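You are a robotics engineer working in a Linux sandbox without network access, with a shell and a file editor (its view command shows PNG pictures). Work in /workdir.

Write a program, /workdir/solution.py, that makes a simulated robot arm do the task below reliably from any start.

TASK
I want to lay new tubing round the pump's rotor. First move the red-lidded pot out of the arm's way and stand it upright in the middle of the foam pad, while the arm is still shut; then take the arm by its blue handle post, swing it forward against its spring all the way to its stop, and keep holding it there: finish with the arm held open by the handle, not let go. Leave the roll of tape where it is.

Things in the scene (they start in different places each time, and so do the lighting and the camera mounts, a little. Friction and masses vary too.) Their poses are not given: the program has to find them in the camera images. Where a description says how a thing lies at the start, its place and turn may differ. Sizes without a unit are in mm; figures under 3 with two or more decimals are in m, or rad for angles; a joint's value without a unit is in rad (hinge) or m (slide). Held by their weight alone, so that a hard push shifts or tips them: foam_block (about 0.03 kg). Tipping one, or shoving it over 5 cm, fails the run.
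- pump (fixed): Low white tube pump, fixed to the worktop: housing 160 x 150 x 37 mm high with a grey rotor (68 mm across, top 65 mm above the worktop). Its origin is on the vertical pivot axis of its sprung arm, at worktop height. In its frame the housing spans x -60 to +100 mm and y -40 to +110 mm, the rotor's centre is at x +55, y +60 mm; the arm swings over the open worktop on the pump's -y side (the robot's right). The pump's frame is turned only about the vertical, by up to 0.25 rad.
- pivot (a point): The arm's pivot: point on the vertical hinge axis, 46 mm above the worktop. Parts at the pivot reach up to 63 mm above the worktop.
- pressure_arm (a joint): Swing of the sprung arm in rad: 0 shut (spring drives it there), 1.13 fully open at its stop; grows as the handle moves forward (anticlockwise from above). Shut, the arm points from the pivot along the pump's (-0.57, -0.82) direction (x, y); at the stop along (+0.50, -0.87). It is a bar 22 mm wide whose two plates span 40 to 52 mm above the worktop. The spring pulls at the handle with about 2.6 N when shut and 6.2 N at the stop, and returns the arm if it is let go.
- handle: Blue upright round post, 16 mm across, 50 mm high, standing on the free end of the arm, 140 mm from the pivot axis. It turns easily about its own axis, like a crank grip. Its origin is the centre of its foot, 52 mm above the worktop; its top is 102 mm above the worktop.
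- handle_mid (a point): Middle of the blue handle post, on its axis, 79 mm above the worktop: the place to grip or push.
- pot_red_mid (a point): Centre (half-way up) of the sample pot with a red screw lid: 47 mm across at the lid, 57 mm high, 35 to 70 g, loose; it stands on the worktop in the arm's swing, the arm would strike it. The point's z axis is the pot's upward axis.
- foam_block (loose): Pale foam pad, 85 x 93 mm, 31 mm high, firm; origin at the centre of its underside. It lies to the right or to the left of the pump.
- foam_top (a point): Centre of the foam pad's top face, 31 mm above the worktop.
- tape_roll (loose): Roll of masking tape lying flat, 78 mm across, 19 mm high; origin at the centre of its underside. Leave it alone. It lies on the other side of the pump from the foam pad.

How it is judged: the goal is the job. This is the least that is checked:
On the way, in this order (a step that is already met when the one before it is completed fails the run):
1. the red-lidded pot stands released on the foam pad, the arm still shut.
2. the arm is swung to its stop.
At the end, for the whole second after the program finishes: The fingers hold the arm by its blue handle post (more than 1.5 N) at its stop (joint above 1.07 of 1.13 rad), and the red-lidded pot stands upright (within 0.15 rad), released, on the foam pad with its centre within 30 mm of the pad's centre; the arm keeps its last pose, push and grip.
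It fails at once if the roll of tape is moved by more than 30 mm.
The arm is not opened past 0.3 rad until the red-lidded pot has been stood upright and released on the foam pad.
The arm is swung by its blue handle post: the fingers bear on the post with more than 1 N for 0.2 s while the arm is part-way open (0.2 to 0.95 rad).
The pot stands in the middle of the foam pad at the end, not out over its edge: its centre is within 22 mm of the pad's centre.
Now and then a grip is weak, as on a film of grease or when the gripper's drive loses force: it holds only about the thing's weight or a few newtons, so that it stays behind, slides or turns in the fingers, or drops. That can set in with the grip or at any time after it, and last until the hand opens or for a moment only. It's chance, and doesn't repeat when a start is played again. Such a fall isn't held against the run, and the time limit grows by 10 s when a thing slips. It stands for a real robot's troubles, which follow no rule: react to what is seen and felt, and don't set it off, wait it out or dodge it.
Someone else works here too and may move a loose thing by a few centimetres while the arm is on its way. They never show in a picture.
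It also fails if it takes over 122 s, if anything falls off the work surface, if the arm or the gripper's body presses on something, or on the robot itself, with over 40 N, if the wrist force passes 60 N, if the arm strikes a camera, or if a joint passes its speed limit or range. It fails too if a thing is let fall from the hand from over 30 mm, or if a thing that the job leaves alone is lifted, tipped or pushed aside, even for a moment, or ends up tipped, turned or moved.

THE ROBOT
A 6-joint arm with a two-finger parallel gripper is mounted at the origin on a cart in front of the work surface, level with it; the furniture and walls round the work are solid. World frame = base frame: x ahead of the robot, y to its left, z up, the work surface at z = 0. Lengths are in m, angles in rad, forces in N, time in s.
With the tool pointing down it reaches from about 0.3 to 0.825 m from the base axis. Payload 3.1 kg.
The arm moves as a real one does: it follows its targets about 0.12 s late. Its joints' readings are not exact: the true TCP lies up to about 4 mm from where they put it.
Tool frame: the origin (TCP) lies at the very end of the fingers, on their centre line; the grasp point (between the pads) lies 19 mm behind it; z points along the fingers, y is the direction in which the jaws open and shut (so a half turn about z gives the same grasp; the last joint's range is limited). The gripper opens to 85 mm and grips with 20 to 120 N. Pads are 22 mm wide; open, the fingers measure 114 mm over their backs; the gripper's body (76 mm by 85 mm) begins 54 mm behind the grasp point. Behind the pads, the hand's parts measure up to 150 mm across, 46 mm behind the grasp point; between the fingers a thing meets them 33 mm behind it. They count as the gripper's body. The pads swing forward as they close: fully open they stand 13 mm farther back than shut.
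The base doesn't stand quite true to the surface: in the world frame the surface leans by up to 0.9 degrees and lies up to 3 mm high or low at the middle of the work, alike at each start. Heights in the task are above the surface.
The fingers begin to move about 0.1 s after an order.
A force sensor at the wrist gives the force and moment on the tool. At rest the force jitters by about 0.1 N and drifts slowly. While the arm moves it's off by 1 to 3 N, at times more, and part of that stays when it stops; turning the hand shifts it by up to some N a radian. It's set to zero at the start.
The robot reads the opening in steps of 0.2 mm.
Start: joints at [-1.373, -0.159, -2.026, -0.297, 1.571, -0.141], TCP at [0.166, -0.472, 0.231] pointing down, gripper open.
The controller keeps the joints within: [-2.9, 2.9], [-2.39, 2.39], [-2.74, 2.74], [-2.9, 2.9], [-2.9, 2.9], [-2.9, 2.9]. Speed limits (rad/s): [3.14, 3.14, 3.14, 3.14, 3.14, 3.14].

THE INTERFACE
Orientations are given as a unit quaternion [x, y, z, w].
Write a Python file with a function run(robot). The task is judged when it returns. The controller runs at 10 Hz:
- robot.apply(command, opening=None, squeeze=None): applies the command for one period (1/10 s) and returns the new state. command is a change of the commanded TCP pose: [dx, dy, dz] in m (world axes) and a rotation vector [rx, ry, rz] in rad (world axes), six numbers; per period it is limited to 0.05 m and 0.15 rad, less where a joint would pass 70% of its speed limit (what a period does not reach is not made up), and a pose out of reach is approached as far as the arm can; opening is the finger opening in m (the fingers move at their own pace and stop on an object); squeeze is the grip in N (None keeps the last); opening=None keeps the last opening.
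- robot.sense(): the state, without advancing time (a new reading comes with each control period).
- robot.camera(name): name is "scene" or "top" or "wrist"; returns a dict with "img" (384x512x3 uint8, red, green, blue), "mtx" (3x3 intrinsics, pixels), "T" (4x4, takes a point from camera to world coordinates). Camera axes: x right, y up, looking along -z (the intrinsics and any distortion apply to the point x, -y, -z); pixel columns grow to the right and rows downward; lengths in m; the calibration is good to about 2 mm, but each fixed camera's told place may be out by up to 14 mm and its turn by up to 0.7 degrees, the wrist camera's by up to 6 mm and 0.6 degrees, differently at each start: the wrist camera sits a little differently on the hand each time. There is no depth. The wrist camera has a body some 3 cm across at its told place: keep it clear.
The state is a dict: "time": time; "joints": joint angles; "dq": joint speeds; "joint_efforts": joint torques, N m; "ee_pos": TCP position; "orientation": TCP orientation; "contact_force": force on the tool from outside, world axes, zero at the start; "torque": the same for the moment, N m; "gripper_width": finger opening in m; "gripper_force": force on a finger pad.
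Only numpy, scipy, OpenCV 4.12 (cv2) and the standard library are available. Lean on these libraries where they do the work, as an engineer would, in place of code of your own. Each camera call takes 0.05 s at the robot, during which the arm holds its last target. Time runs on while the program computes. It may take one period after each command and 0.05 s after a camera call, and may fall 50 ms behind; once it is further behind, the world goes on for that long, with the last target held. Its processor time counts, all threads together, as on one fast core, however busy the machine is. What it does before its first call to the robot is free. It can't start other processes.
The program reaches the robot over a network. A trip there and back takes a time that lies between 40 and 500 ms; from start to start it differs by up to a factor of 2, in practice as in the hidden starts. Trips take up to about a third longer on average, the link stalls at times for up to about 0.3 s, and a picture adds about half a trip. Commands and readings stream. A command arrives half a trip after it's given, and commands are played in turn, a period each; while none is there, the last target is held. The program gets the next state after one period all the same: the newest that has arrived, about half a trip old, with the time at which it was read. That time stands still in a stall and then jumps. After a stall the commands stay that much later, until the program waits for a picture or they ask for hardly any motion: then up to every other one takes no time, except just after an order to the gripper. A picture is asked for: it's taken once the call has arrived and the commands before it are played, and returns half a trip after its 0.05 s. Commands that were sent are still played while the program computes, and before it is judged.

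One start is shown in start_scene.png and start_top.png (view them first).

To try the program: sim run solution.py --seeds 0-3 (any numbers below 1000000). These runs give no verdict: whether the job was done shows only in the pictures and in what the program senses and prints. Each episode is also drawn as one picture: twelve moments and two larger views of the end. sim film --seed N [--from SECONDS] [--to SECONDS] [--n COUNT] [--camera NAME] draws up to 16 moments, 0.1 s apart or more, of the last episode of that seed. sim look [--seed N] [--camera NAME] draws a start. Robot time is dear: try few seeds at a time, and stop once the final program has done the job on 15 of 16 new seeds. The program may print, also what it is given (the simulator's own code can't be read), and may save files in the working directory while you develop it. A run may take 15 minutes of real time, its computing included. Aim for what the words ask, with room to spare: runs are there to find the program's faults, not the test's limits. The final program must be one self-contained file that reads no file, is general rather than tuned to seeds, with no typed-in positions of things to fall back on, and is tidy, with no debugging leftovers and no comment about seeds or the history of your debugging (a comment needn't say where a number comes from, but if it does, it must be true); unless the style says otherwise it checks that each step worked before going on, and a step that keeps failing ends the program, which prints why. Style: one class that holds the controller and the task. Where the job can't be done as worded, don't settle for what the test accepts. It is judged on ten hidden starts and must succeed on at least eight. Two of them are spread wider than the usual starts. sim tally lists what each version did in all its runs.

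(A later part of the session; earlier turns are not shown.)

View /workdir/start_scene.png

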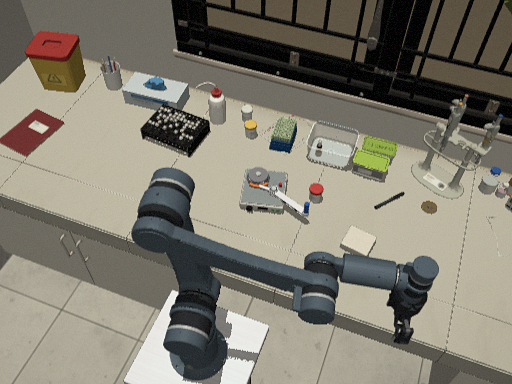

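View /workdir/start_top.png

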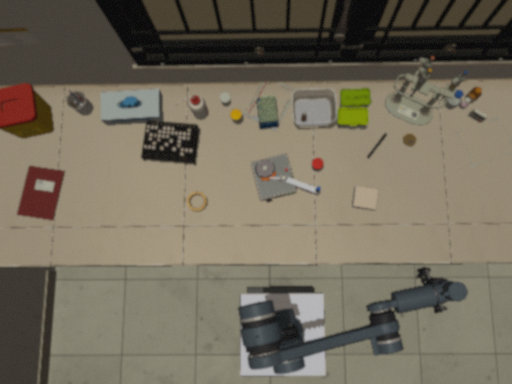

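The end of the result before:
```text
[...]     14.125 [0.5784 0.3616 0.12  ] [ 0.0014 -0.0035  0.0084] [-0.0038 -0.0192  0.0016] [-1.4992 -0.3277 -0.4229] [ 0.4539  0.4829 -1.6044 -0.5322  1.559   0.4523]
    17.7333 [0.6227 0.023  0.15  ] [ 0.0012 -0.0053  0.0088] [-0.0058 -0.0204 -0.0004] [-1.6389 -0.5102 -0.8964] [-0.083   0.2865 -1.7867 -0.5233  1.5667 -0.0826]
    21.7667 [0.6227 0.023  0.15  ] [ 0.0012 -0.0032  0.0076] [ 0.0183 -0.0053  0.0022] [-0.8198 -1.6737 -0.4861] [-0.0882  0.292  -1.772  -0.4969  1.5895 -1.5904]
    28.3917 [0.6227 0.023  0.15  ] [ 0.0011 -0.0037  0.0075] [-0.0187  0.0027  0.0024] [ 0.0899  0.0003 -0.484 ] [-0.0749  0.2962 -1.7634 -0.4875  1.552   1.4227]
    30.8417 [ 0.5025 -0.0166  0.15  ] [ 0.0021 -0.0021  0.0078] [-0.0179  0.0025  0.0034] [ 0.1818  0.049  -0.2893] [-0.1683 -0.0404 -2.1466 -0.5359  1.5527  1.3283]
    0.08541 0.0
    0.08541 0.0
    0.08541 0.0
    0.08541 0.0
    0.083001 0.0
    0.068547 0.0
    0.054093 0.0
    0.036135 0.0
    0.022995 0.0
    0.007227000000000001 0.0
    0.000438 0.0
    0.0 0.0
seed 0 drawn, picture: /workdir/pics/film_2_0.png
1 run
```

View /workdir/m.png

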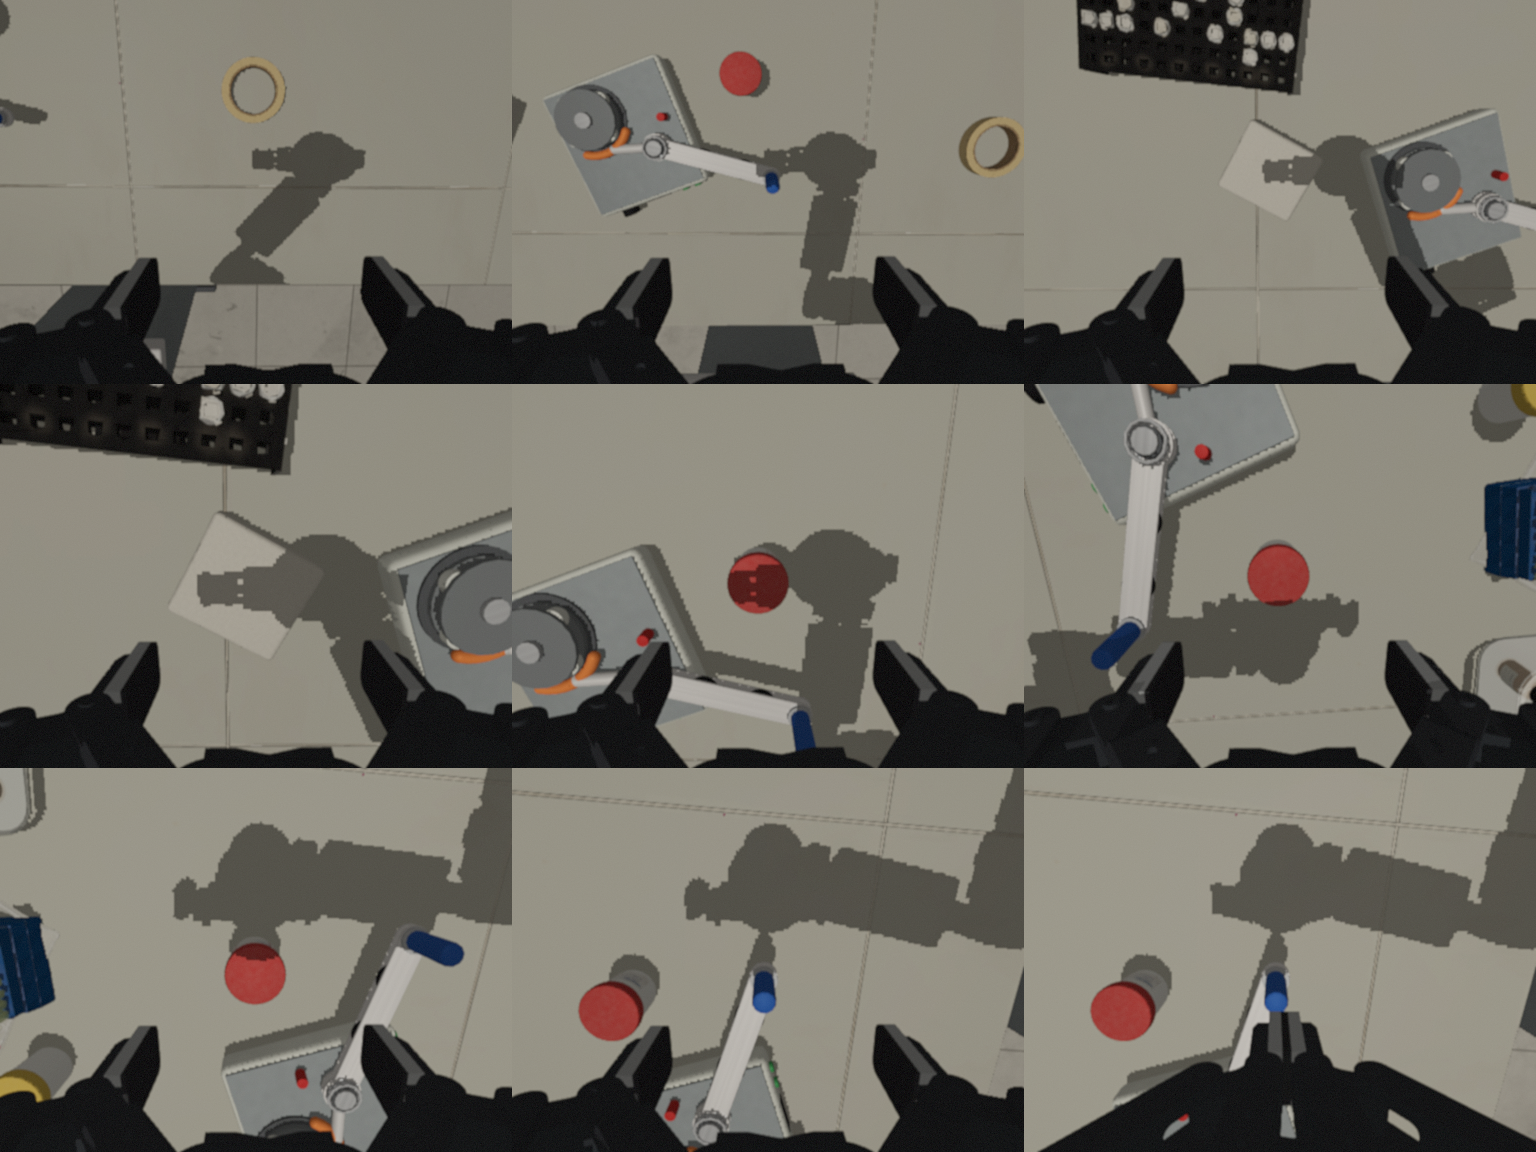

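```bash
cd /workdir; python3 -c "
import pickle,cv2,numpy as np
from scipy.spatial.transform import Rotation as R
np.set_printoptions(precision=4,suppress=True,linewidth=200)
log,pics=pickle.load(open('d/p1.pkl','rb'))
for s,p in log[:75]: print(round(s['time'],3),s['ee_pos'],p,R.from_quat(s['orientation']).as_matrix()[:,2],s['contact_force'])
for c in pics[2:]:
    s=c['s'];T=np.eye(4);T[:3,:3]=R.from_quat(s['orientation']).as_matrix();T[:3,3]=s['ee_pos']
    print((np.linalg.inv(T)@c['T'])[:3,3],c['mtx'][0])
cv2.imwrite('m.png',np.vstack([np.hstack([cv2.resize(c['img'][...,::-1],None,fx=1.5,fy=1.5) for c in cc]) for cc in (pics[:2],pics[-2:])]))
"
```

View /workdir/m.png

```text
0.0 [ 0.1651 -0.4678  0.2236] None [-0.0024  0.0193 -0.9998] [0. 0. 0.]
0.0 [ 0.1651 -0.4678  0.2236] None [-0.0024  0.0193 -0.9998] [0. 0. 0.]
0.092 [ 0.1651 -0.4679  0.2239] None [-0.0023  0.0185 -0.9998] [-0.2126 -0.3299  1.0978]
0.233 [ 0.165  -0.4678  0.2236] None [-0.0023  0.0191 -0.9998] [-0.3711 -0.0445 -0.0321]
0.325 [ 0.165  -0.4679  0.2237] None [-0.0023  0.0189 -0.9998] [-0.2207 -0.1509  0.4629]
1.633 [ 0.165  -0.4678  0.2235] [ 0.1663 -0.4671  0.2241] [-0.0024  0.0195 -0.9998] [-0.0626 -0.0059 -0.2621]
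1.683 [ 0.165  -0.4677  0.2234] [ 0.1703 -0.4648  0.2251] [-0.0025  0.0196 -0.9998] [-0.1031  0.252  -0.5762]
1.783 [ 0.165  -0.4677  0.2234] [ 0.1768 -0.4609  0.2269] [-0.0024  0.0196 -0.9998] [-0.3153  0.1367 -0.621 ]
1.858 [ 0.165  -0.4678  0.2234] [ 0.1858 -0.4557  0.2293] [-0.0024  0.0195 -0.9998] [-0.0633 -0.0955 -0.5309]
2.05 [ 0.165  -0.4677  0.2234] [ 0.197  -0.449   0.2323] [-0.0025  0.0196 -0.9998] [ 0.0287  0.0155 -0.6868]
2.133 [ 0.1656 -0.4675  0.2241] [ 0.2102 -0.4412  0.2358] [-0.0023  0.0182 -0.9998] [-0.6091 -0.0455 -0.897 ]
2.233 [ 0.1703 -0.4658  0.2272] [ 0.2253 -0.4323  0.2399] [-0.0044  0.0112 -0.9999] [-0.5787  0.3417 -0.5744]
2.342 [ 0.1791 -0.4626  0.2324] [ 0.2419 -0.4226  0.2443] [-0.0027  0.003  -1.    ] [-0.2065  0.2312 -0.4277]
2.408 [ 0.1857 -0.4591  0.235 ] [ 0.2598 -0.412   0.2491] [-0.0024  0.0012 -1.    ] [-0.1636 -0.0685 -0.7708]
2.5 [ 0.1965 -0.4532  0.2385] [ 0.2785 -0.401   0.2541] [-0.0006 -0.0003 -1.    ] [-0.8683 -0.1482 -0.7916]
2.583 [ 0.2076 -0.447   0.2418] [ 0.2978 -0.3897  0.2593] [ 0.0007 -0.0015 -1.    ] [-0.7631 -0.0628 -0.4018]
2.683 [ 0.2222 -0.4385  0.2459] [ 0.3172 -0.3782  0.2645] [ 0.0017 -0.0026 -1.    ] [-0.8802 -0.0973 -1.0685]
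2.817 [ 0.2441 -0.4258  0.2518] [ 0.3365 -0.3669  0.2696] [ 0.0031 -0.0035 -1.    ] [-0.5373  0.1576 -0.5873]
2.875 [ 0.2543 -0.4197  0.2545] [ 0.3552 -0.3558  0.2746] [ 0.0037 -0.0039 -1.    ] [-0.5796 -0.4444 -0.6349]
2.975 [ 0.2726 -0.409   0.2594] [ 0.3731 -0.3453  0.2794] [ 0.0049 -0.0045 -1.    ] [-0.6514 -0.1858 -0.4884]
3.142 [ 0.3043 -0.3901  0.2699] [ 0.3897 -0.3355  0.2839] [ 0.0091 -0.0087 -0.9999] [-1.1059 -0.0183 -0.4831]
3.175 [ 0.3108 -0.3864  0.2724] [ 0.4048 -0.3266  0.2879] [ 0.0105 -0.0103 -0.9999] [-1.1915 -0.1525 -0.6703]
3.275 [ 0.33   -0.3749  0.2781] [ 0.418  -0.3188  0.2914] [ 0.0127 -0.0112 -0.9999] [-0.7827 -0.0784 -0.1197]
3.375 [ 0.3488 -0.3637  0.2833] [ 0.4293 -0.3122  0.2944] [ 0.0144 -0.0113 -0.9998] [-1.4509 -0.566  -0.8388]
3.517 [ 0.3741 -0.3487  0.2901] [ 0.4382 -0.3069  0.2968] [ 0.0165 -0.0111 -0.9998] [-0.7786  0.1616 -1.0737]
3.642 [ 0.3945 -0.3365  0.2956] [ 0.4447 -0.3031  0.2986] [ 0.0183 -0.0108 -0.9998] [-1.4199 -0.5703 -1.2676]
3.742 [ 0.4078 -0.3264  0.2978] [ 0.4487 -0.3008  0.2996] [ 0.0207 -0.0077 -0.9998] [-1.2792  0.3405 -0.7069]
3.842 [ 0.4158 -0.3234  0.2994] [ 0.45 -0.3   0.3 ] [ 0.0195 -0.0058 -0.9998] [-1.3773 -0.503  -0.4803]
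3.908 [ 0.4217 -0.3212  0.301 ] [ 0.45 -0.3   0.3 ] [ 0.0193 -0.0052 -0.9998] [-1.0635 -0.4582 -0.85  ]
3.975 [ 0.428  -0.3183  0.3025] [ 0.45 -0.3   0.3 ] [ 0.0191 -0.0049 -0.9998] [-1.7409 -0.958  -0.5658]
4.117 [ 0.441  -0.3099  0.3051] [ 0.45 -0.3   0.3 ] [ 0.0184 -0.0046 -0.9998] [-0.9376 -1.0657 -0.3957]
4.233 [ 0.449  -0.3036  0.3067] [ 0.45 -0.3   0.3 ] [ 0.0185 -0.0043 -0.9998] [-1.1661 -1.0203 -0.2743]
4.333 [ 0.452  -0.3016  0.3074] [ 0.45 -0.3   0.3 ] [ 0.0201 -0.0025 -0.9998] [-1.7926 -0.844  -0.6349]
4.408 [ 0.4522 -0.3019  0.3074] [ 0.45 -0.3   0.3 ] [ 0.02   -0.0023 -0.9998] [-1.4992 -0.3558 -0.7445]
4.508 [ 0.4523 -0.302   0.3075] [ 0.45 -0.3   0.3 ] [ 0.02   -0.0023 -0.9998] [-1.4957 -0.6233 -0.8137]
5.317 [ 0.4512 -0.3037  0.3076] [ 0.4504 -0.2983  0.3   ] [ 0.0185 -0.0042 -0.9998] [-1.6439 -0.6291 -0.5494]
5.417 [ 0.4511 -0.3037  0.3076] [ 0.4516 -0.2933  0.3   ] [ 0.0185 -0.0042 -0.9998] [-1.5589 -0.498  -0.6141]
5.517 [ 0.4511 -0.3037  0.3076] [ 0.4535 -0.2851  0.3   ] [ 0.0185 -0.0042 -0.9998] [-1.6659 -0.633  -0.4849]
5.567 [ 0.4511 -0.3037  0.3076] [ 0.4561 -0.2739  0.3   ] [ 0.0185 -0.0042 -0.9998] [-1.5991 -0.6495 -0.5146]
5.642 [ 0.4511 -0.3037  0.3076] [ 0.4593 -0.26    0.3   ] [ 0.0185 -0.0042 -0.9998] [-1.5292 -0.5441 -0.575 ]
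5.833 [ 0.4512 -0.3036  0.3076] [ 0.4632 -0.2435  0.3   ] [ 0.0185 -0.0042 -0.9998] [-1.6421 -0.8087 -0.6203]
5.867 [ 0.4514 -0.3034  0.3076] [ 0.4675 -0.225   0.3   ] [ 0.0185 -0.0042 -0.9998] [-1.5003 -0.8087 -0.4146]
5.967 [ 0.4516 -0.3013  0.3088] [ 0.4722 -0.2048  0.3   ] [ 0.0201 -0.0055 -0.9998] [-1.1267 -0.9669  0.3229]
6.117 [ 0.4552 -0.2849  0.3082] [ 0.4772 -0.1834  0.3   ] [ 0.0164 -0.0081 -0.9998] [-1.5808 -0.5674 -0.5422]
6.167 [ 0.4569 -0.2779  0.3082] [ 0.4824 -0.1612  0.3   ] [ 0.0165 -0.008  -0.9998] [-1.9745 -1.2059 -0.0699]
6.233 [ 0.4595 -0.2675  0.3081] [ 0.4876 -0.1388  0.3   ] [ 0.0167 -0.0077 -0.9998] [-2.0321 -1.0561 -0.3813]
6.417 [ 0.4675 -0.2347  0.3081] [ 0.4928 -0.1166  0.3   ] [ 0.0182 -0.0063 -0.9998] [-2.3473 -0.5952 -0.9338]
6.542 [ 0.4736 -0.2097  0.3083] [ 0.4978 -0.0952  0.3   ] [ 0.0189 -0.0058 -0.9998] [-2.0621 -1.2604 -0.4351]
6.625 [ 0.4778 -0.1919  0.3083] [ 0.5025 -0.075   0.3   ] [ 0.0193 -0.0053 -0.9998] [-1.8297 -0.7107 -0.3248]
6.667 [ 0.4799 -0.1828  0.3083] [ 0.5068 -0.0565  0.3   ] [ 0.0196 -0.005  -0.9998] [-0.6907 -0.793  -0.6233]
6.767 [ 0.4852 -0.1605  0.3084] [ 0.5107 -0.04    0.3   ] [ 0.0201 -0.0043 -0.9998] [-1.4957 -0.963  -0.8294]
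6.933 [ 0.4939 -0.1233  0.3084] [ 0.5139 -0.0261  0.3   ] [ 0.0207 -0.0029 -0.9998] [-1.4534 -0.427   0.0632]
7.033 [ 0.4986 -0.1019  0.3084] [ 0.5165 -0.0149  0.3   ] [ 0.0203 -0.0031 -0.9998] [-0.9658 -1.2    -0.3978]
7.092 [ 0.501  -0.0897  0.3084] [ 0.5184 -0.0067  0.3   ] [ 0.0203 -0.0031 -0.9998] [-1.8008 -0.1563 -0.0582]
7.192 [ 0.5042 -0.0696  0.3083] [ 0.5196 -0.0017  0.3   ] [ 0.0201 -0.003  -0.9998] [-1.4202 -0.2698  0.6677]
7.317 [ 0.5076 -0.0453  0.3055] [ 0.52 -0.    0.3 ] [ 0.0144 -0.0016 -0.9999] [-1.1782 -0.236  -0.9528]
7.425 [ 0.5109 -0.0351  0.3064] [ 0.52 -0.    0.3 ] [ 0.0153 -0.0019 -0.9999] [-1.837 -0.627 -0.413]
7.55 [ 0.5149 -0.0239  0.3064] [ 0.52 -0.    0.3 ] [ 0.0148 -0.0025 -0.9999] [-0.9738 -0.4524 -0.6115]
7.65 [ 0.5178 -0.0141  0.3069] [ 0.52 -0.    0.3 ] [ 0.0163 -0.003  -0.9999] [-1.6609 -0.7264 -0.5235]
7.7 [ 0.5188 -0.0095  0.307 ] [ 0.52 -0.    0.3 ] [ 0.0167 -0.0032 -0.9999] [-1.4413 -0.2673 -0.8038]
7.8 [ 0.5203 -0.0026  0.3072] [ 0.52 -0.    0.3 ] [ 0.0177 -0.0008 -0.9998] [-1.3308 -0.5034 -0.3881]
7.925 [ 0.5209 -0.0021  0.3073] [ 0.52 -0.    0.3 ] [ 0.018  -0.0021 -0.9998] [-1.3599 -0.052  -0.3361]
8.008 [ 0.521  -0.0024  0.3074] [ 0.52 -0.    0.3 ] [ 0.0182 -0.0029 -0.9998] [-1.4638 -0.6505 -0.3682]
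8.75 [ 0.5212 -0.0033  0.3076] [0.5202 0.0014 0.2998] [ 0.0187 -0.0039 -0.9998] [-1.4132 -0.5238 -0.4623]
8.85 [ 0.5212 -0.0035  0.3076] [0.5209 0.0057 0.2992] [ 0.0186 -0.0039 -0.9998] [-1.4415 -0.4691 -0.5185]
8.975 [ 0.5212 -0.0036  0.3076] [0.522  0.0127 0.2982] [ 0.0186 -0.0039 -0.9998] [-1.4105 -0.7191 -0.4131]
9.075 [ 0.5212 -0.0037  0.3076] [0.5236 0.0224 0.2969] [ 0.0185 -0.0039 -0.9998] [-1.4513 -0.5663 -0.38  ]
9.175 [ 0.5212 -0.0036  0.3076] [0.5256 0.0345 0.2952] [ 0.0186 -0.0039 -0.9998] [-1.5057 -0.5923 -0.3066]
9.258 [ 0.5215 -0.0037  0.3073] [0.5279 0.049  0.2932] [ 0.0187 -0.004  -0.9998] [-1.5283 -0.7057 -0.2438]
9.367 [ 0.5221 -0.0019  0.3066] [0.5306 0.0656 0.2909] [ 0.0182 -0.0046 -0.9998] [-1.3422 -0.7443 -0.7131]
9.45 [0.5232 0.0015 0.3061] [0.5335 0.0839 0.2884] [ 0.0189 -0.0046 -0.9998] [-1.496  -1.192  -0.1334]
9.567 [0.5244 0.013  0.3048] [0.5368 0.1038 0.2856] [ 0.018  -0.0082 -0.9998] [-1.3964 -0.6915 -0.4582]
9.633 [0.5254 0.0203 0.3042] [0.5402 0.1249 0.2827] [ 0.0185 -0.0079 -0.9998] [-0.9402 -0.8214 -0.2107]
9.708 [0.5268 0.0289 0.303 ] [0.5437 0.1469 0.2797] [ 0.0186 -0.0077 -0.9998] [-1.6724 -0.919  -0.7527]
9.867 [0.5306 0.0521 0.2997] [0.5473 0.1694 0.2766] [ 0.0186 -0.0063 -0.9998] [-1.7903 -0.9595 -0.6569]
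[ 0.0706 -0.0022 -0.1423] [337.5329   0.     252.3526]
[ 0.0701 -0.0019 -0.1422] [337.5329   0.     252.3526]
[ 0.0701 -0.0014 -0.1422] [337.5329   0.     252.3526]
[ 0.0701 -0.0015 -0.1423] [337.5329   0.     252.3526]
[ 0.07   -0.0005 -0.1432] [337.5329   0.     252.3526]
[ 0.0701 -0.0014 -0.1422] [337.5329   0.     252.3526]
[ 0.0701 -0.0014 -0.1422] [337.5329   0.     252.3526]
[ 0.0701 -0.0015 -0.1422] [337.5329   0.     252.3526]
[ 0.0701 -0.0015 -0.1422] [337.5329   0.     252.3526]
[-0.0555  0.2809 -1.6646] [469.5211   0.     267.2994]
[ 0.2995  0.993  -1.2548] [523.8937   0.     252.5516]
```

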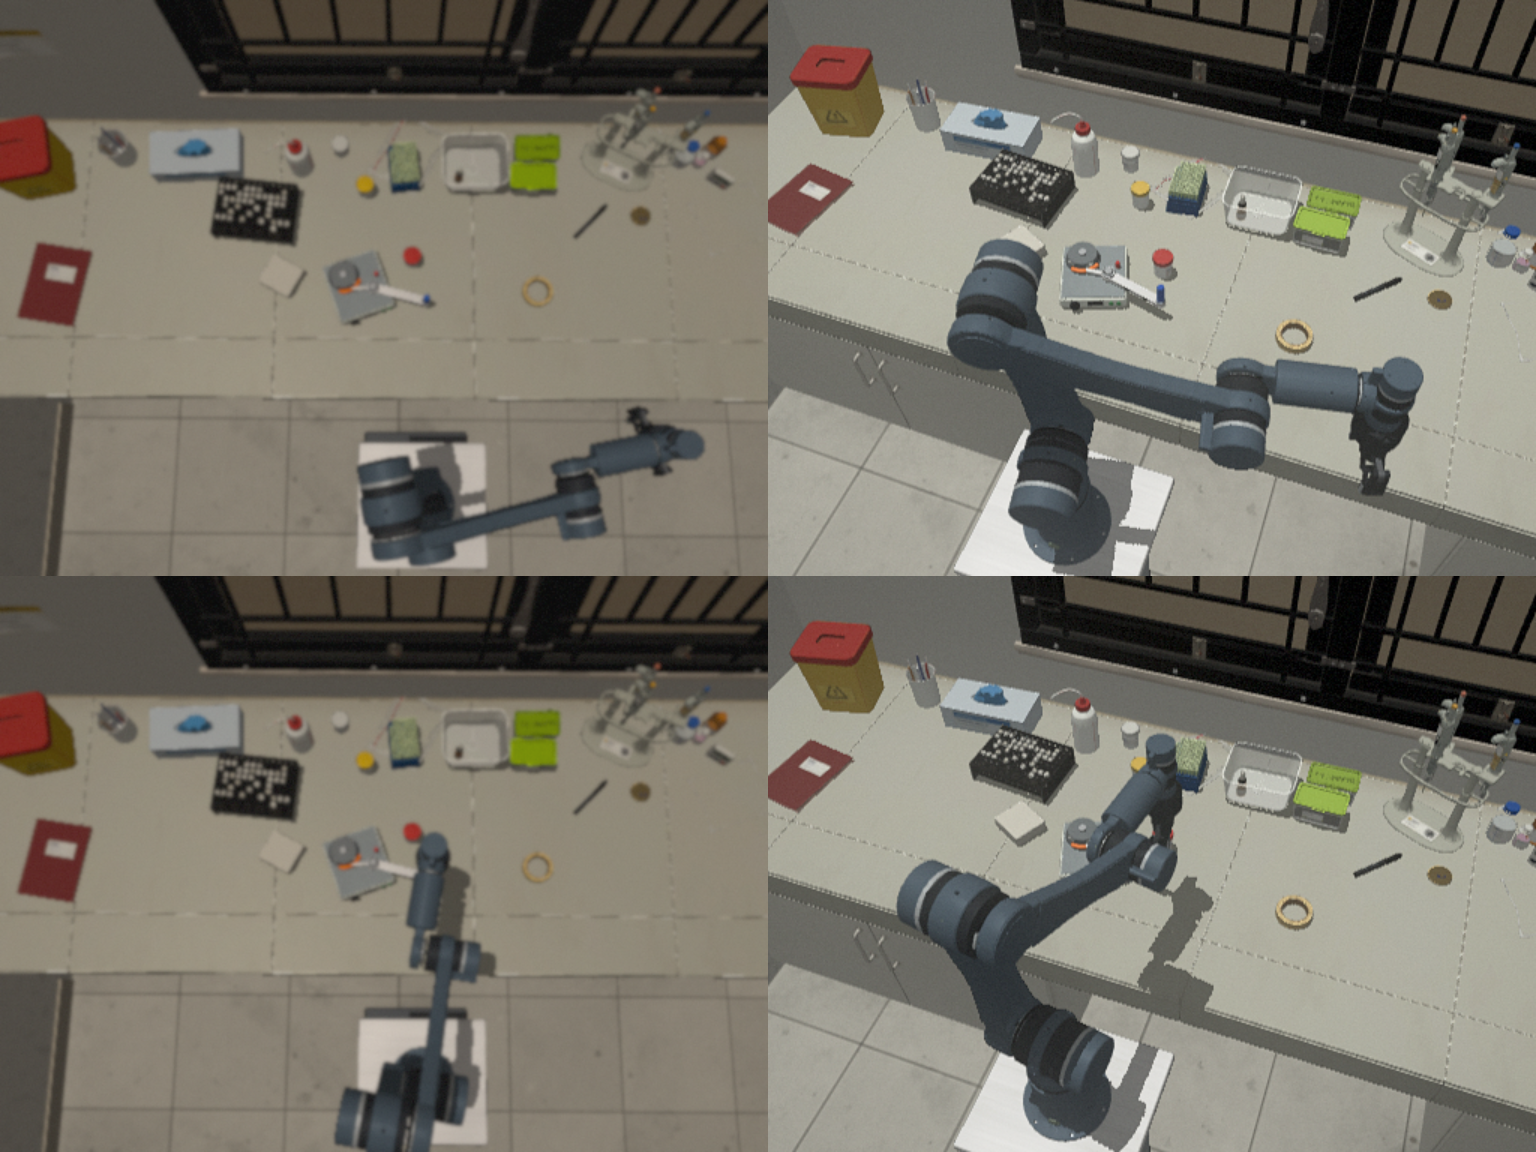

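```bash
cd /workdir; mkdir -p tops; for s in $(seq 0 47); do f=$(sim look --seed $s --camera top | sed 's/picture: //'); mv $f tops/$s.png; done; python3 -c "
import cv2,numpy as np
im=[cv2.imread(f'tops/{i}.png')[110:250,130:430] for i in range(48)]
cv2.imwrite('m.png',np.vstack([np.hstack(im[i:i+6]) for i in range(0,48,6)]))
"
```

View /workdir/m.png

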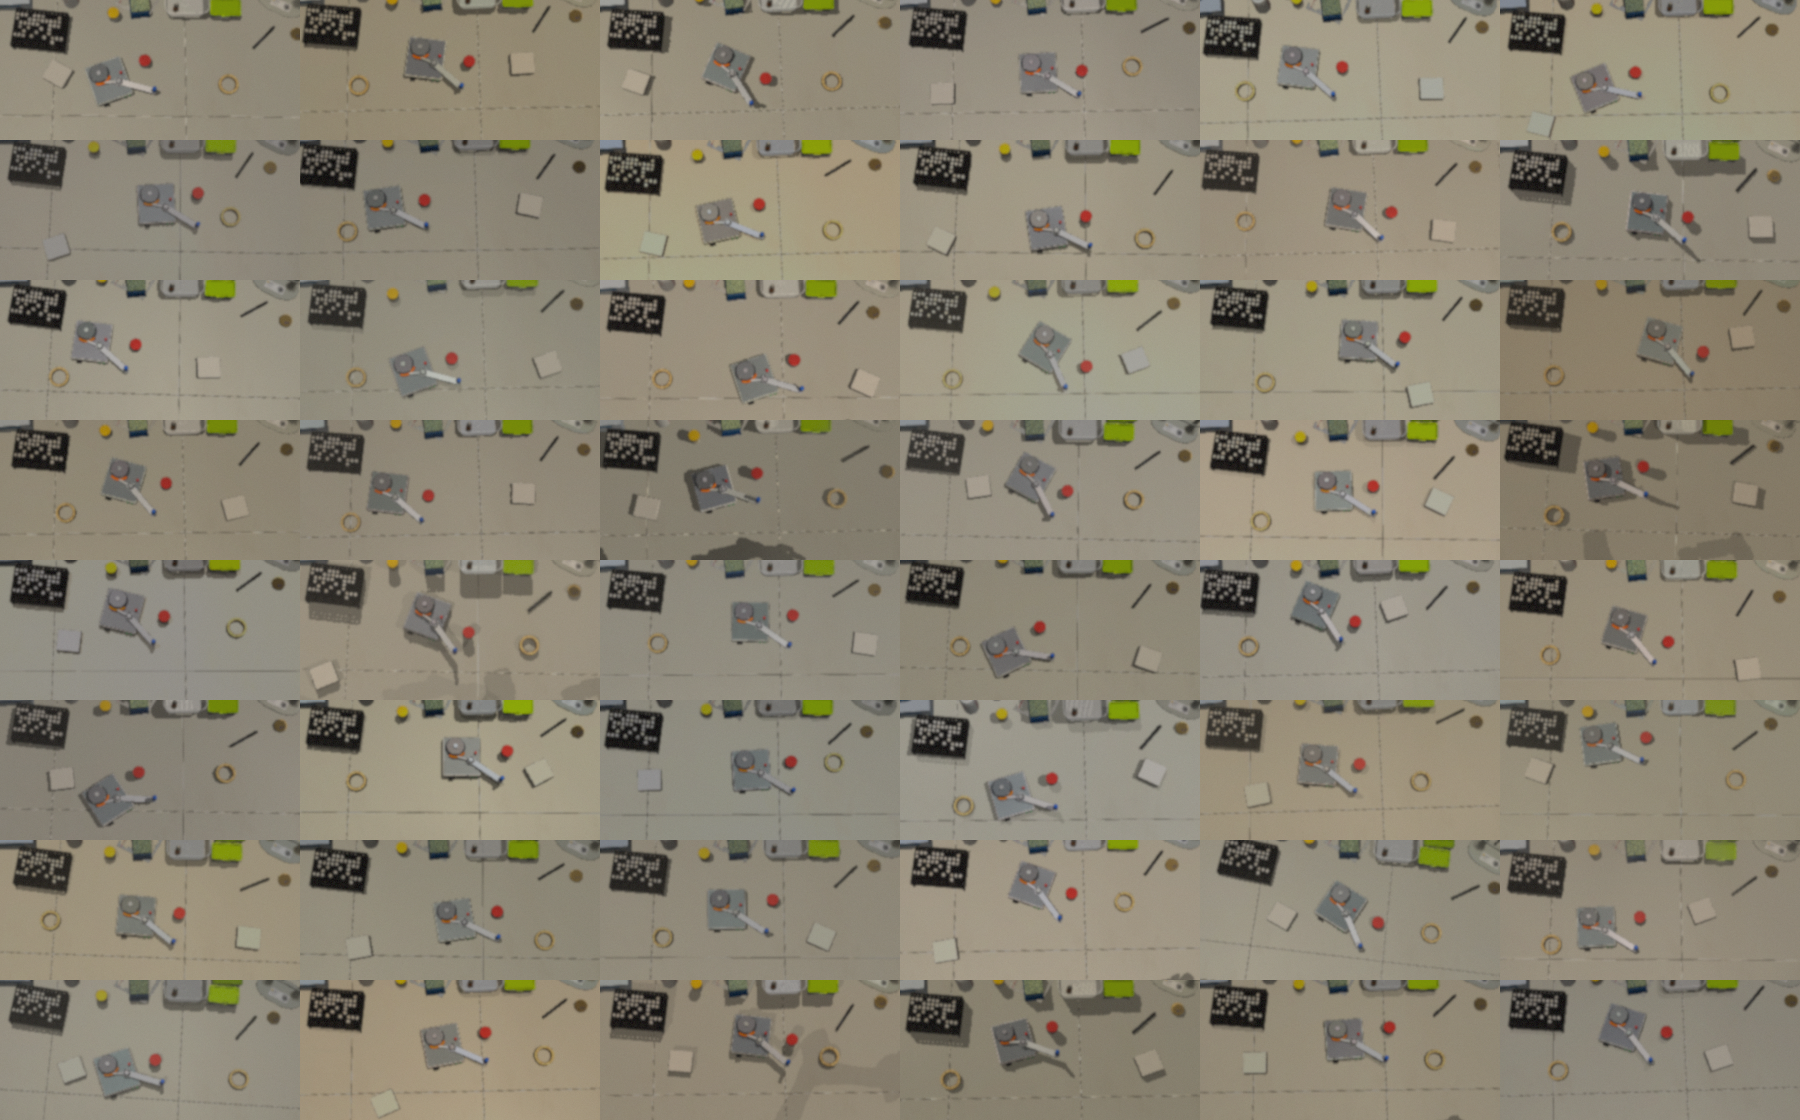

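```bash
cd /workdir; cat > vis.py <<'E'
import cv2, numpy as np
from scipy.spatial.transform import Rotation as R
PAD=(0.085,0.093)
def unit(a): return np.array([np.cos(a),np.sin(a)])
def turn(a): return np.array([[np.cos(a),-np.sin(a)],[np.sin(a),np.cos(a)]])
def plan_view(pic,z,centre,half,res,angle=0.):
    n=int(half/res)
    grid=np.c_[turn(angle)*res, centre-turn(angle)@[n*res,n*res]]
    plane=np.vstack([grid,[0,0,z],[0,0,1]])
    H=pic['mtx']@np.diag([1,-1,-1])@(np.linalg.inv(pic['T'])@plane)[:3]
    v=cv2.warpPerspective(pic['img'],H,(2*n+1,2*n+1),flags=cv2.INTER_LINEAR|cv2.WARP_INVERSE_MAP,borderMode=cv2.BORDER_REPLICATE)
    return v,grid
def blobs(pic,z,centre,half,res,ch):
    v,grid=plan_view(pic,z,centre,half,res)
    v=v.astype(np.float32)
    others=np.delete(v,ch,2)
    if ch==0: m=(v[...,0]>1.7*others.max(2)+4)&(v[...,1]<1.5*v[...,2]+6)
    else: m=v[...,2]>1.3*others.max(2)+4
    n,lab,st,cen=cv2.connectedComponentsWithStats(m.astype(np.uint8))
    return [(grid@[*cen[i],1],np.sqrt(st[i,4]*4/np.pi)*res) for i in range(1,n)]
def match_pad(pic,centre,half,res,angles,g0,allowed=None):
    best=(-1,None,None)
    for a in angles:
        v,grid=plan_view(pic,0.031,centre,half,res,a)
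        v=cv2.GaussianBlur(np.log(v.astype(np.float32)+8),(0,0),0.9)
        gx=cv2.Sobel(v,-1,1,0,scale=1/8);gy=cv2.Sobel(v,-1,0,1,scale=1/8)
        mag=np.sqrt(cv2.transform(gx*gx+gy*gy,np.ones((1,3)))+g0**2)[...,None]
        w,h=(int(round(s/2/res)) for s in PAD)
        sides=[]
        for g,k,shift in ((gx,(1,2*h-3),(w,1)),(gy,(2*w-3,1),(h,0))):
            e=cv2.blur(g/mag,k)
            s=np.sqrt(cv2.transform(e*e,np.ones((1,3))))
            lum=cv2.transform(e,np.ones((1,3)))
            for sign in (1,-1):
                sides.append(np.roll(np.where(sign*lum>0,s,0.5*s),sign*shift[0],shift[1]))
        score=np.prod(sides,0)**0.25
        m=max(w,h)+2
        score[:m]=score[-m:]=0;score[:,:m]=score[:,-m:]=0
        if allowed is not None:
            r,c=np.nonzero(score>0.15);xy=np.c_[c,r,np.ones(len(r))]@grid.T
            ok=allowed(xy);score[r[~ok],c[~ok]]=0
        _,s,_,loc=cv2.minMaxLoc(score)
        if s>best[0]: best=(s,grid@[*loc,1],a)
    return best
def find_tape(pic,centre,half):
    res=0.003
    v,grid=plan_view(pic,0.015,centre,half,res)
    v=np.log(v.astype(np.float32)+8);y=v[...,0]-v[...,2]
    r=np.hypot(*np.mgrid[-16:17,-16:17])*res
    t=np.exp(-((r-0.034)/0.006)**2).astype(np.float32)
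    sc=cv2.matchTemplate(y,t,cv2.TM_CCOEFF_NORMED)
    _,s,_,loc=cv2.minMaxLoc(sc)
    return s,grid@[loc[0]+16,loc[1]+16,1]
def proj(pic,P):
    q=pic['mtx']@np.diag([1,-1,-1])@(np.linalg.inv(pic['T'])@np.r_[P,1])[:3];return q[:2]/q[2]
E
cat > t1.py <<'E'
from vis import *
import pickle,time
np.set_printoptions(precision=4,suppress=True)
log,pics=pickle.load(open('d/p1.pkl','rb'))
ims=[]
for i in range(48):
    pic=dict(pics[0]);pic['img']=cv2.imread(f'tops/{i}.png')[...,::-1].copy()
    c=np.array([.55,0])
    t=time.process_time()
    red=[b for b in blobs(pic,.055,c,.5,.002,0) if .02<b[1]<.07]
    blue=[b for b in blobs(pic,.085,c,.3,.002,2)]
    pot=min(red,key=lambda b:abs(b[1]-.047))[0]
    ok=lambda xy:(np.hypot(*xy.T)<.825)&(xy[:,0]>.25)
    s,p,a=match_pad(pic,c,.62,.004,np.arange(0,90,7.5)*np.pi/180,0.015,ok)
    t=time.process_time()-t
    s2,p2,_=match_pad(pic,c,.62,.004,np.arange(0,90,7.5)*np.pi/180,0.015,lambda xy:ok(xy)&(np.hypot(*(xy-p).T)>.06))
    st,tp=find_tape(pic,c,.6)
    print(i,round(t,2),'pad',round(s,2),p,round(s2,2),p2,'tape',round(st,2),tp,[(b[0].round(2),round(b[1],3)) for b in red],[(b[0].round(2),round(b[1],3)) for b in blue if b[0][0]<.7])
    im=pic['img'][...,::-1].copy()
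    cv2.circle(im,tuple(proj(pic,[*p,.031]).round().astype(int)),2,(0,255,0),-1)
    cv2.circle(im,tuple(proj(pic,[*tp,.015]).round().astype(int)),2,(255,0,0),-1)
    ims.append(im[110:250,130:430])
cv2.imwrite('m.png',np.vstack([np.hstack(ims[i:i+6]) for i in range(0,48,6)]))
for c in pics[2:11]:
    print('cam',c['T'][:3,3],[(b[0],round(b[1],4)) for b in blobs(c,.056,np.array([.55,0]),.2,.0005,0) if b[1]>.004],[(b[0],round(b[1],4)) for b in blobs(c,.08,np.array([.55,0]),.2,.0005,2) if b[1]>.004])
for c in pics[4:6]:
    t=time.process_time()
    print(match_pad(c,np.array([.58,.36]),.14,.002,np.arange(0,180,4)*np.pi/180,.01),time.process_time()-t)
E
python3 t1.py | sed 's/np.float64//g;s/array//g'
```

View /workdir/m.png

```text
0 0.16 pad 0.73 [0.5794 0.371 ] 0.53 [0.5122 0.1748] tape 0.95 [ 0.541 -0.3  ] [(([0.63, 0.02]), (0.044)), (([0.92, 0.33]), (0.032))] [(([ 0.51, -0.01]), (0.013))]
1 0.16 pad 0.91 [ 0.622 -0.28 ] 0.5 [0.6159 0.1325] tape 0.96 [0.538 0.363] [(([ 0.62, -0.07]), (0.045)), (([0.94, 0.37]), (0.032))] [(([ 0.52, -0.04]), (0.012))]
2 0.15 pad 0.74 [0.5466 0.4517] 0.52 [0.5267 0.0004] tape 0.94 [ 0.553 -0.315] [(([ 0.56, -0.05]), (0.044)), (([0.93, 0.36]), (0.032))] [(([0.46, 0.  ]), (0.014))]
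3 0.14 pad 0.72 [0.506 0.424] 0.46 [0.7254 0.392 ] tape 0.94 [ 0.613 -0.318] [(([ 0.59, -0.12]), (0.043)), (([0.93, 0.35]), (0.031))] [(([ 0.49, -0.1 ]), (0.011))]
4 0.14 pad 0.8 [ 0.522 -0.312] 0.52 [0.5585 0.0877] tape 0.95 [0.514 0.414] [(([0.6 , 0.04]), (0.044)), (([0.9 , 0.37]), (0.031))] [(([0.49, 0.07]), (0.012))]
5 0.14 pad 0.66 [0.3825 0.4259] 0.49 [0.7216 0.393 ] tape 0.95 [ 0.505 -0.267] [(([0.58, 0.06]), (0.043)), (([0.91, 0.35]), (0.029))] [(([0.49, 0.05]), (0.012))]
6 0.15 pad 0.62 [0.4557 0.3636] 0.5 [0.5817 0.0042] tape 0.93 [ 0.571 -0.309] [(([ 0.65, -0.18]), (0.041)), (([0.94, 0.35]), (0.027))] [(([ 0.53, -0.17]), (0.01))]
7 0.14 pad 0.74 [ 0.6105 -0.3065] 0.53 [0.5656 0.2816] tape 0.97 [0.514 0.405] [(([0.63, 0.1 ]), (0.045)), (([0.94, 0.38]), (0.031))] [(([0.53, 0.1 ]), (0.013))]
8 0.13 pad 0.64 [0.4613 0.3799] 0.52 [ 0.5448 -0.0022] tape 0.94 [ 0.517 -0.318] [(([ 0.61, -0.03]), (0.044)), (([0.91, 0.36]), (0.029))] [(([ 0.49, -0.04]), (0.01))]
9 0.12 pad 0.68 [0.4735 0.4275] 0.51 [0.7075 0.3848] tape 0.96 [ 0.484 -0.363] [(([ 0.56, -0.13]), (0.044)), (([0.93, 0.33]), (0.029))] [(([ 0.45, -0.14]), (0.011))]
10 0.12 pad 0.74 [ 0.507  -0.3574] 0.48 [ 0.5443 -0.0905] tape 0.94 [0.556 0.414] [(([ 0.58, -0.15]), (0.043)), (([0.92, 0.38]), (0.03))] [(([ 0.48, -0.11]), (0.01))]
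11 0.15 pad 0.92 [ 0.526 -0.424] 0.5 [0.6849 0.3987] tape 0.94 [0.511 0.351] [(([ 0.56, -0.14]), (0.044)), (([0.91, 0.34]), (0.032))] [(([ 0.47, -0.12]), (0.014))]
12 0.11 pad 0.64 [ 0.53  -0.224] 0.45 [0.71 0.4 ] tape 0.97 [0.493 0.36 ] [(([0.61, 0.06]), (0.043)), (([0.93, 0.34]), (0.03))] [(([0.51, 0.1 ]), (0.012))]
13 0.13 pad 0.84 [ 0.5389 -0.3757] 0.5 [0.718 0.396] tape 0.96 [0.49  0.372] [(([ 0.56, -0.  ]), (0.042)), (([0.94, 0.35]), (0.03))] [(([ 0.47, -0.03]), (0.011))]
14 0.14 pad 0.78 [ 0.4592 -0.4387] 0.55 [ 0.4943 -0.1241] tape 0.96 [0.484 0.348] [(([ 0.55, -0.16]), (0.045)), (([0.91, 0.35]), (0.032))] [(([ 0.44, -0.18]), (0.014))]
15 0.13 pad 0.69 [ 0.5518 -0.3283] 0.47 [ 0.5171 -0.0627] tape 0.96 [0.484 0.384] [(([ 0.53, -0.13]), (0.041)), (([0.93, 0.35]), (0.026))] [(([ 0.44, -0.05]), (0.01))]
16 0.11 pad 0.67 [ 0.4237 -0.2668] 0.51 [0.71  0.392] tape 0.95 [0.472 0.336] [(([ 0.64, -0.21]), (0.044)), (([0.93, 0.34]), (0.029))] [(([ 0.53, -0.17]), (0.012))]
17 0.11 pad 0.88 [ 0.6456 -0.3586] 0.52 [0.714 0.404] tape 0.97 [0.499 0.381] [(([ 0.58, -0.2 ]), (0.044)), (([0.94, 0.36]), (0.03))] [(([ 0.49, -0.15]), (0.006))]
18 0.12 pad 0.88 [ 0.5254 -0.3255] 0.51 [0.57   0.0002] tape 0.94 [0.508 0.333] [(([ 0.62, -0.06]), (0.043)), (([0.92, 0.34]), (0.031))] [(([ 0.5 , -0.01]), (0.012))]
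19 0.15 pad 0.73 [ 0.5774 -0.282 ] 0.47 [0.5359 0.1329] tape 0.95 [0.472 0.393] [(([0.57, 0.09]), (0.042)), (([0.91, 0.36]), (0.029))] [(([0.47, 0.11]), (0.01))]
20 0.13 pad 0.68 [0.526 0.4  ] 0.65 [ 0.2926 -0.0085] tape 0.93 [ 0.562 -0.336] [(([ 0.66, -0.02]), (0.043)), (([0.92, 0.37]), (0.03))] [(([ 0.55, -0.02]), (0.014))]
21 0.12 pad 0.69 [0.6126 0.2907] 0.5 [0.7493 0.0227] tape 0.93 [ 0.559 -0.324] [(([ 0.59, -0.06]), (0.042)), (([0.91, 0.35]), (0.026))] [(([ 0.49, -0.  ]), (0.01))]
22 0.11 pad 0.7 [ 0.544  -0.3383] 0.5 [0.69  0.388] tape 0.95 [0.475 0.354] [(([ 0.6 , -0.08]), (0.044)), (([0.91, 0.34]), (0.029))] [(([ 0.5 , -0.08]), (0.013))]
23 0.12 pad 0.76 [ 0.5744 -0.3663] 0.62 [0.7658 0.2298] tape 0.94 [0.499 0.378] [(([0.68, 0.03]), (0.044)), (([0.94, 0.36]), (0.032))] [(([0.57, 0.02]), (0.013))]
24 0.12 pad 0.69 [0.5447 0.3275] 0.53 [0.718 0.388] tape 0.93 [ 0.604 -0.336] [(([ 0.64, -0.05]), (0.044)), (([0.94, 0.34]), (0.029))] [(([ 0.54, -0.01]), (0.011))]
25 0.16 pad 0.94 [0.4215 0.488 ] 0.66 [ 0.4364 -0.0657] tape 0.93 [ 0.535 -0.303] [(([ 0.58, -0.07]), (0.042)), (([0.94, 0.35]), (0.03))] [(([ 0.51, -0.01]), (0.008))]
26 0.15 pad 0.76 [ 0.5322 -0.4415] 0.57 [ 0.5924 -0.1216] tape 0.96 [0.547 0.366] [(([ 0.65, -0.16]), (0.042)), (([0.92, 0.35]), (0.03))] [(([ 0.53, -0.14]), (0.012))]
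27 0.16 pad 0.72 [ 0.4742 -0.3712] 0.49 [0.2529 0.1424] tape 0.97 [0.535 0.357] [(([0.6 , 0.05]), (0.044)), (([0.94, 0.35]), (0.031))] [(([ 0.48, -0.  ]), (0.013))]
28 0.16 pad 0.77 [ 0.685  -0.1692] 0.52 [0.6897 0.4314] tape 0.96 [0.535 0.402] [(([ 0.62, -0.01]), (0.044)), (([0.92, 0.38]), (0.031))] [(([0.55, 0.04]), (0.013))]
29 0.16 pad 0.83 [ 0.4418 -0.3733] 0.52 [ 0.4602 -0.0689] tape 0.96 [0.499 0.396] [(([ 0.54, -0.06]), (0.043)), (([0.91, 0.34]), (0.032))] [(([ 0.46, -0.01]), (0.011))]
30 0.16 pad 0.9 [0.5646 0.3489] 0.57 [0.51  0.068] tape 0.94 [ 0.583 -0.291] [(([0.58, 0.05]), (0.042)), (([0.94, 0.33]), (0.03))] [(([ 0.48, -0.01]), (0.013))]
31 0.16 pad 0.66 [ 0.5798 -0.3477] 0.51 [ 0.4815 -0.1524] tape 0.96 [0.556 0.372] [(([ 0.66, -0.22]), (0.044)), (([0.93, 0.35]), (0.03))] [(([ 0.55, -0.19]), (0.012))]
32 0.16 pad 0.61 [0.5501 0.3994] 0.48 [0.698 0.412] tape 0.94 [ 0.628 -0.327] [(([ 0.62, -0.15]), (0.043)), (([0.92, 0.36]), (0.029))] [(([ 0.51, -0.16]), (0.013))]
33 0.16 pad 0.75 [ 0.5853 -0.3956] 0.58 [0.4528 0.1719] tape 0.94 [0.457 0.342] [(([ 0.56, -0.  ]), (0.043)), (([0.9 , 0.34]), (0.029))] [(([ 0.44, -0.01]), (0.014))]
34 0.16 pad 0.7 [0.5032 0.3602] 0.5 [0.71  0.408] tape 0.97 [ 0.553 -0.273] [(([ 0.61, -0.03]), (0.042)), (([0.93, 0.36]), (0.027))] [(([ 0.51, -0.01]), (0.009))]
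35 0.15 pad 0.73 [0.5903 0.4422] 0.54 [0.6629 0.2124] tape 0.95 [ 0.559 -0.33 ] [(([0.72, 0.02]), (0.042)), (([0.93, 0.35]), (0.027))] [(([0.62, 0.04]), (0.01))]
36 0.16 pad 0.72 [ 0.4806 -0.3741] 0.51 [0.702  0.3833] tape 0.95 [0.559 0.396] [(([ 0.58, -0.11]), (0.042)), (([0.92, 0.32]), (0.029))] [(([ 0.46, -0.08]), (0.011))]
37 0.15 pad 0.66 [0.4464 0.3575] 0.5 [0.7272 0.3832] tape 0.93 [ 0.478 -0.36 ] [(([ 0.58, -0.18]), (0.044)), (([0.92, 0.34]), (0.03))] [(([ 0.48, -0.17]), (0.013))]
38 0.16 pad 0.74 [ 0.4866 -0.2681] 0.58 [0.566 0.12 ] tape 0.97 [0.49  0.345] [(([ 0.63, -0.08]), (0.043)), (([0.91, 0.34]), (0.03))] [(([ 0.5 , -0.05]), (0.011))]
39 0.15 pad 0.63 [0.4312 0.412 ] 0.52 [0.338 0.428] tape 0.95 [ 0.628 -0.288] [(([ 0.65, -0.08]), (0.043)), (([0.93, 0.34]), (0.029))] [(([ 0.55, -0.03]), (0.013))]
40 0.16 pad 0.72 [0.5701 0.2748] 0.52 [ 0.4558 -0.0723] tape 0.97 [ 0.505 -0.312] [(([ 0.54, -0.1 ]), (0.043)), (([0.95, 0.29]), (0.031))] [(([ 0.45, -0.03]), (0.011))]
41 0.16 pad 0.81 [ 0.5933 -0.1986] 0.56 [0.5014 0.0877] tape 0.96 [0.463 0.39 ] [(([0.56, 0.04]), (0.042)), (([0.9 , 0.35]), (0.029))] [(([0.44, 0.06]), (0.011))]
42 0.17 pad 0.68 [0.5196 0.3034] 0.49 [0.696 0.375] tape 0.96 [ 0.481 -0.339] [(([ 0.55, -0.01]), (0.041)), (([0.93, 0.33]), (0.026))] [(([ 0.46, -0.04]), (0.011))]
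43 0.17 pad 0.64 [0.3835 0.2557] 0.54 [ 0.6138 -0.0654] tape 0.95 [ 0.574 -0.363] [(([ 0.66, -0.13]), (0.045)), (([0.93, 0.35]), (0.031))] [(([ 0.54, -0.13]), (0.012))]
44 0.17 pad 0.87 [0.554 0.276] 0.64 [ 0.7053 -0.0769] tape 0.93 [ 0.571 -0.306] [(([ 0.63, -0.16]), (0.045)), (([0.92, 0.34]), (0.032))] [(([ 0.54, -0.14]), (0.011))]
45 0.16 pad 0.93 [ 0.5427 -0.3797] 0.6 [0.6144 0.0241] tape 0.94 [0.481 0.393] [(([ 0.68, -0.  ]), (0.043)), (([0.91, 0.36]), (0.032))] [(([ 0.57, -0.02]), (0.012))]
46 0.16 pad 0.77 [0.546 0.376] 0.54 [ 0.6233 -0.0818] tape 0.95 [ 0.556 -0.327] [(([ 0.68, -0.15]), (0.045)), (([0.94, 0.34]), (0.03))] [(([ 0.55, -0.13]), (0.014))]
47 0.2 pad 0.84 [ 0.5671 -0.2646] 0.51 [0.706 0.392] tape 0.96 [0.517 0.363] [(([ 0.66, -0.06]), (0.044)), (([0.93, 0.35]), (0.031))] [(([0.55, 0.  ]), (0.013))]
cam [ 0.5191 -0.3007  0.4511] [] [(([0.5025, 0.0837]), (0.049))]
cam [ 0.5886 -0.0004  0.451 ] [(([0.6198, 0.0248]), (0.0459)), (([0.5734, 0.1156]), (0.0106))] [(([ 0.5016, -0.0103]), (0.019))]
cam [0.647  0.36   0.4011] [(([0.5741, 0.1249]), (0.0131))] []
cam [0.647  0.3601 0.2712] [] []
cam [0.6912 0.0201 0.3026] [(([0.6211, 0.0243]), (0.0463)), (([0.5767, 0.114 ]), (0.0128))] [(([ 0.5081, -0.0101]), (0.0246))]
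cam [0.6265 0.0867 0.3011] [(([0.6241, 0.0222]), (0.0465)), (([0.5787, 0.1131]), (0.0104))] [(([ 0.5041, -0.0153]), (0.0286))]
cam [ 0.6308 -0.0478  0.301 ] [(([0.6227, 0.0276]), (0.0467)), (([0.5777, 0.1152]), (0.0133))] [(([ 0.5037, -0.0066]), (0.0261))]
cam [ 0.5106 -0.0875  0.301 ] [(([0.6218, 0.0269]), (0.049)), (([0.5744, 0.1146]), (0.0143))] [(([ 0.5044, -0.0057]), (0.0221))]
cam [ 0.5106 -0.0875  0.3011] [(([0.6218, 0.0269]), (0.049)), (([0.5744, 0.1208]), (0.0075))] [(([ 0.5044, -0.0057]), (0.0221))]
(0.8747267723083496, ([0.5721, 0.3665]), (2.6529004630313806)) 0.09187506899999853
(0.7988009452819824, ([0.5715, 0.3653]), (2.5830872929516078)) 0.09163414499999867
```

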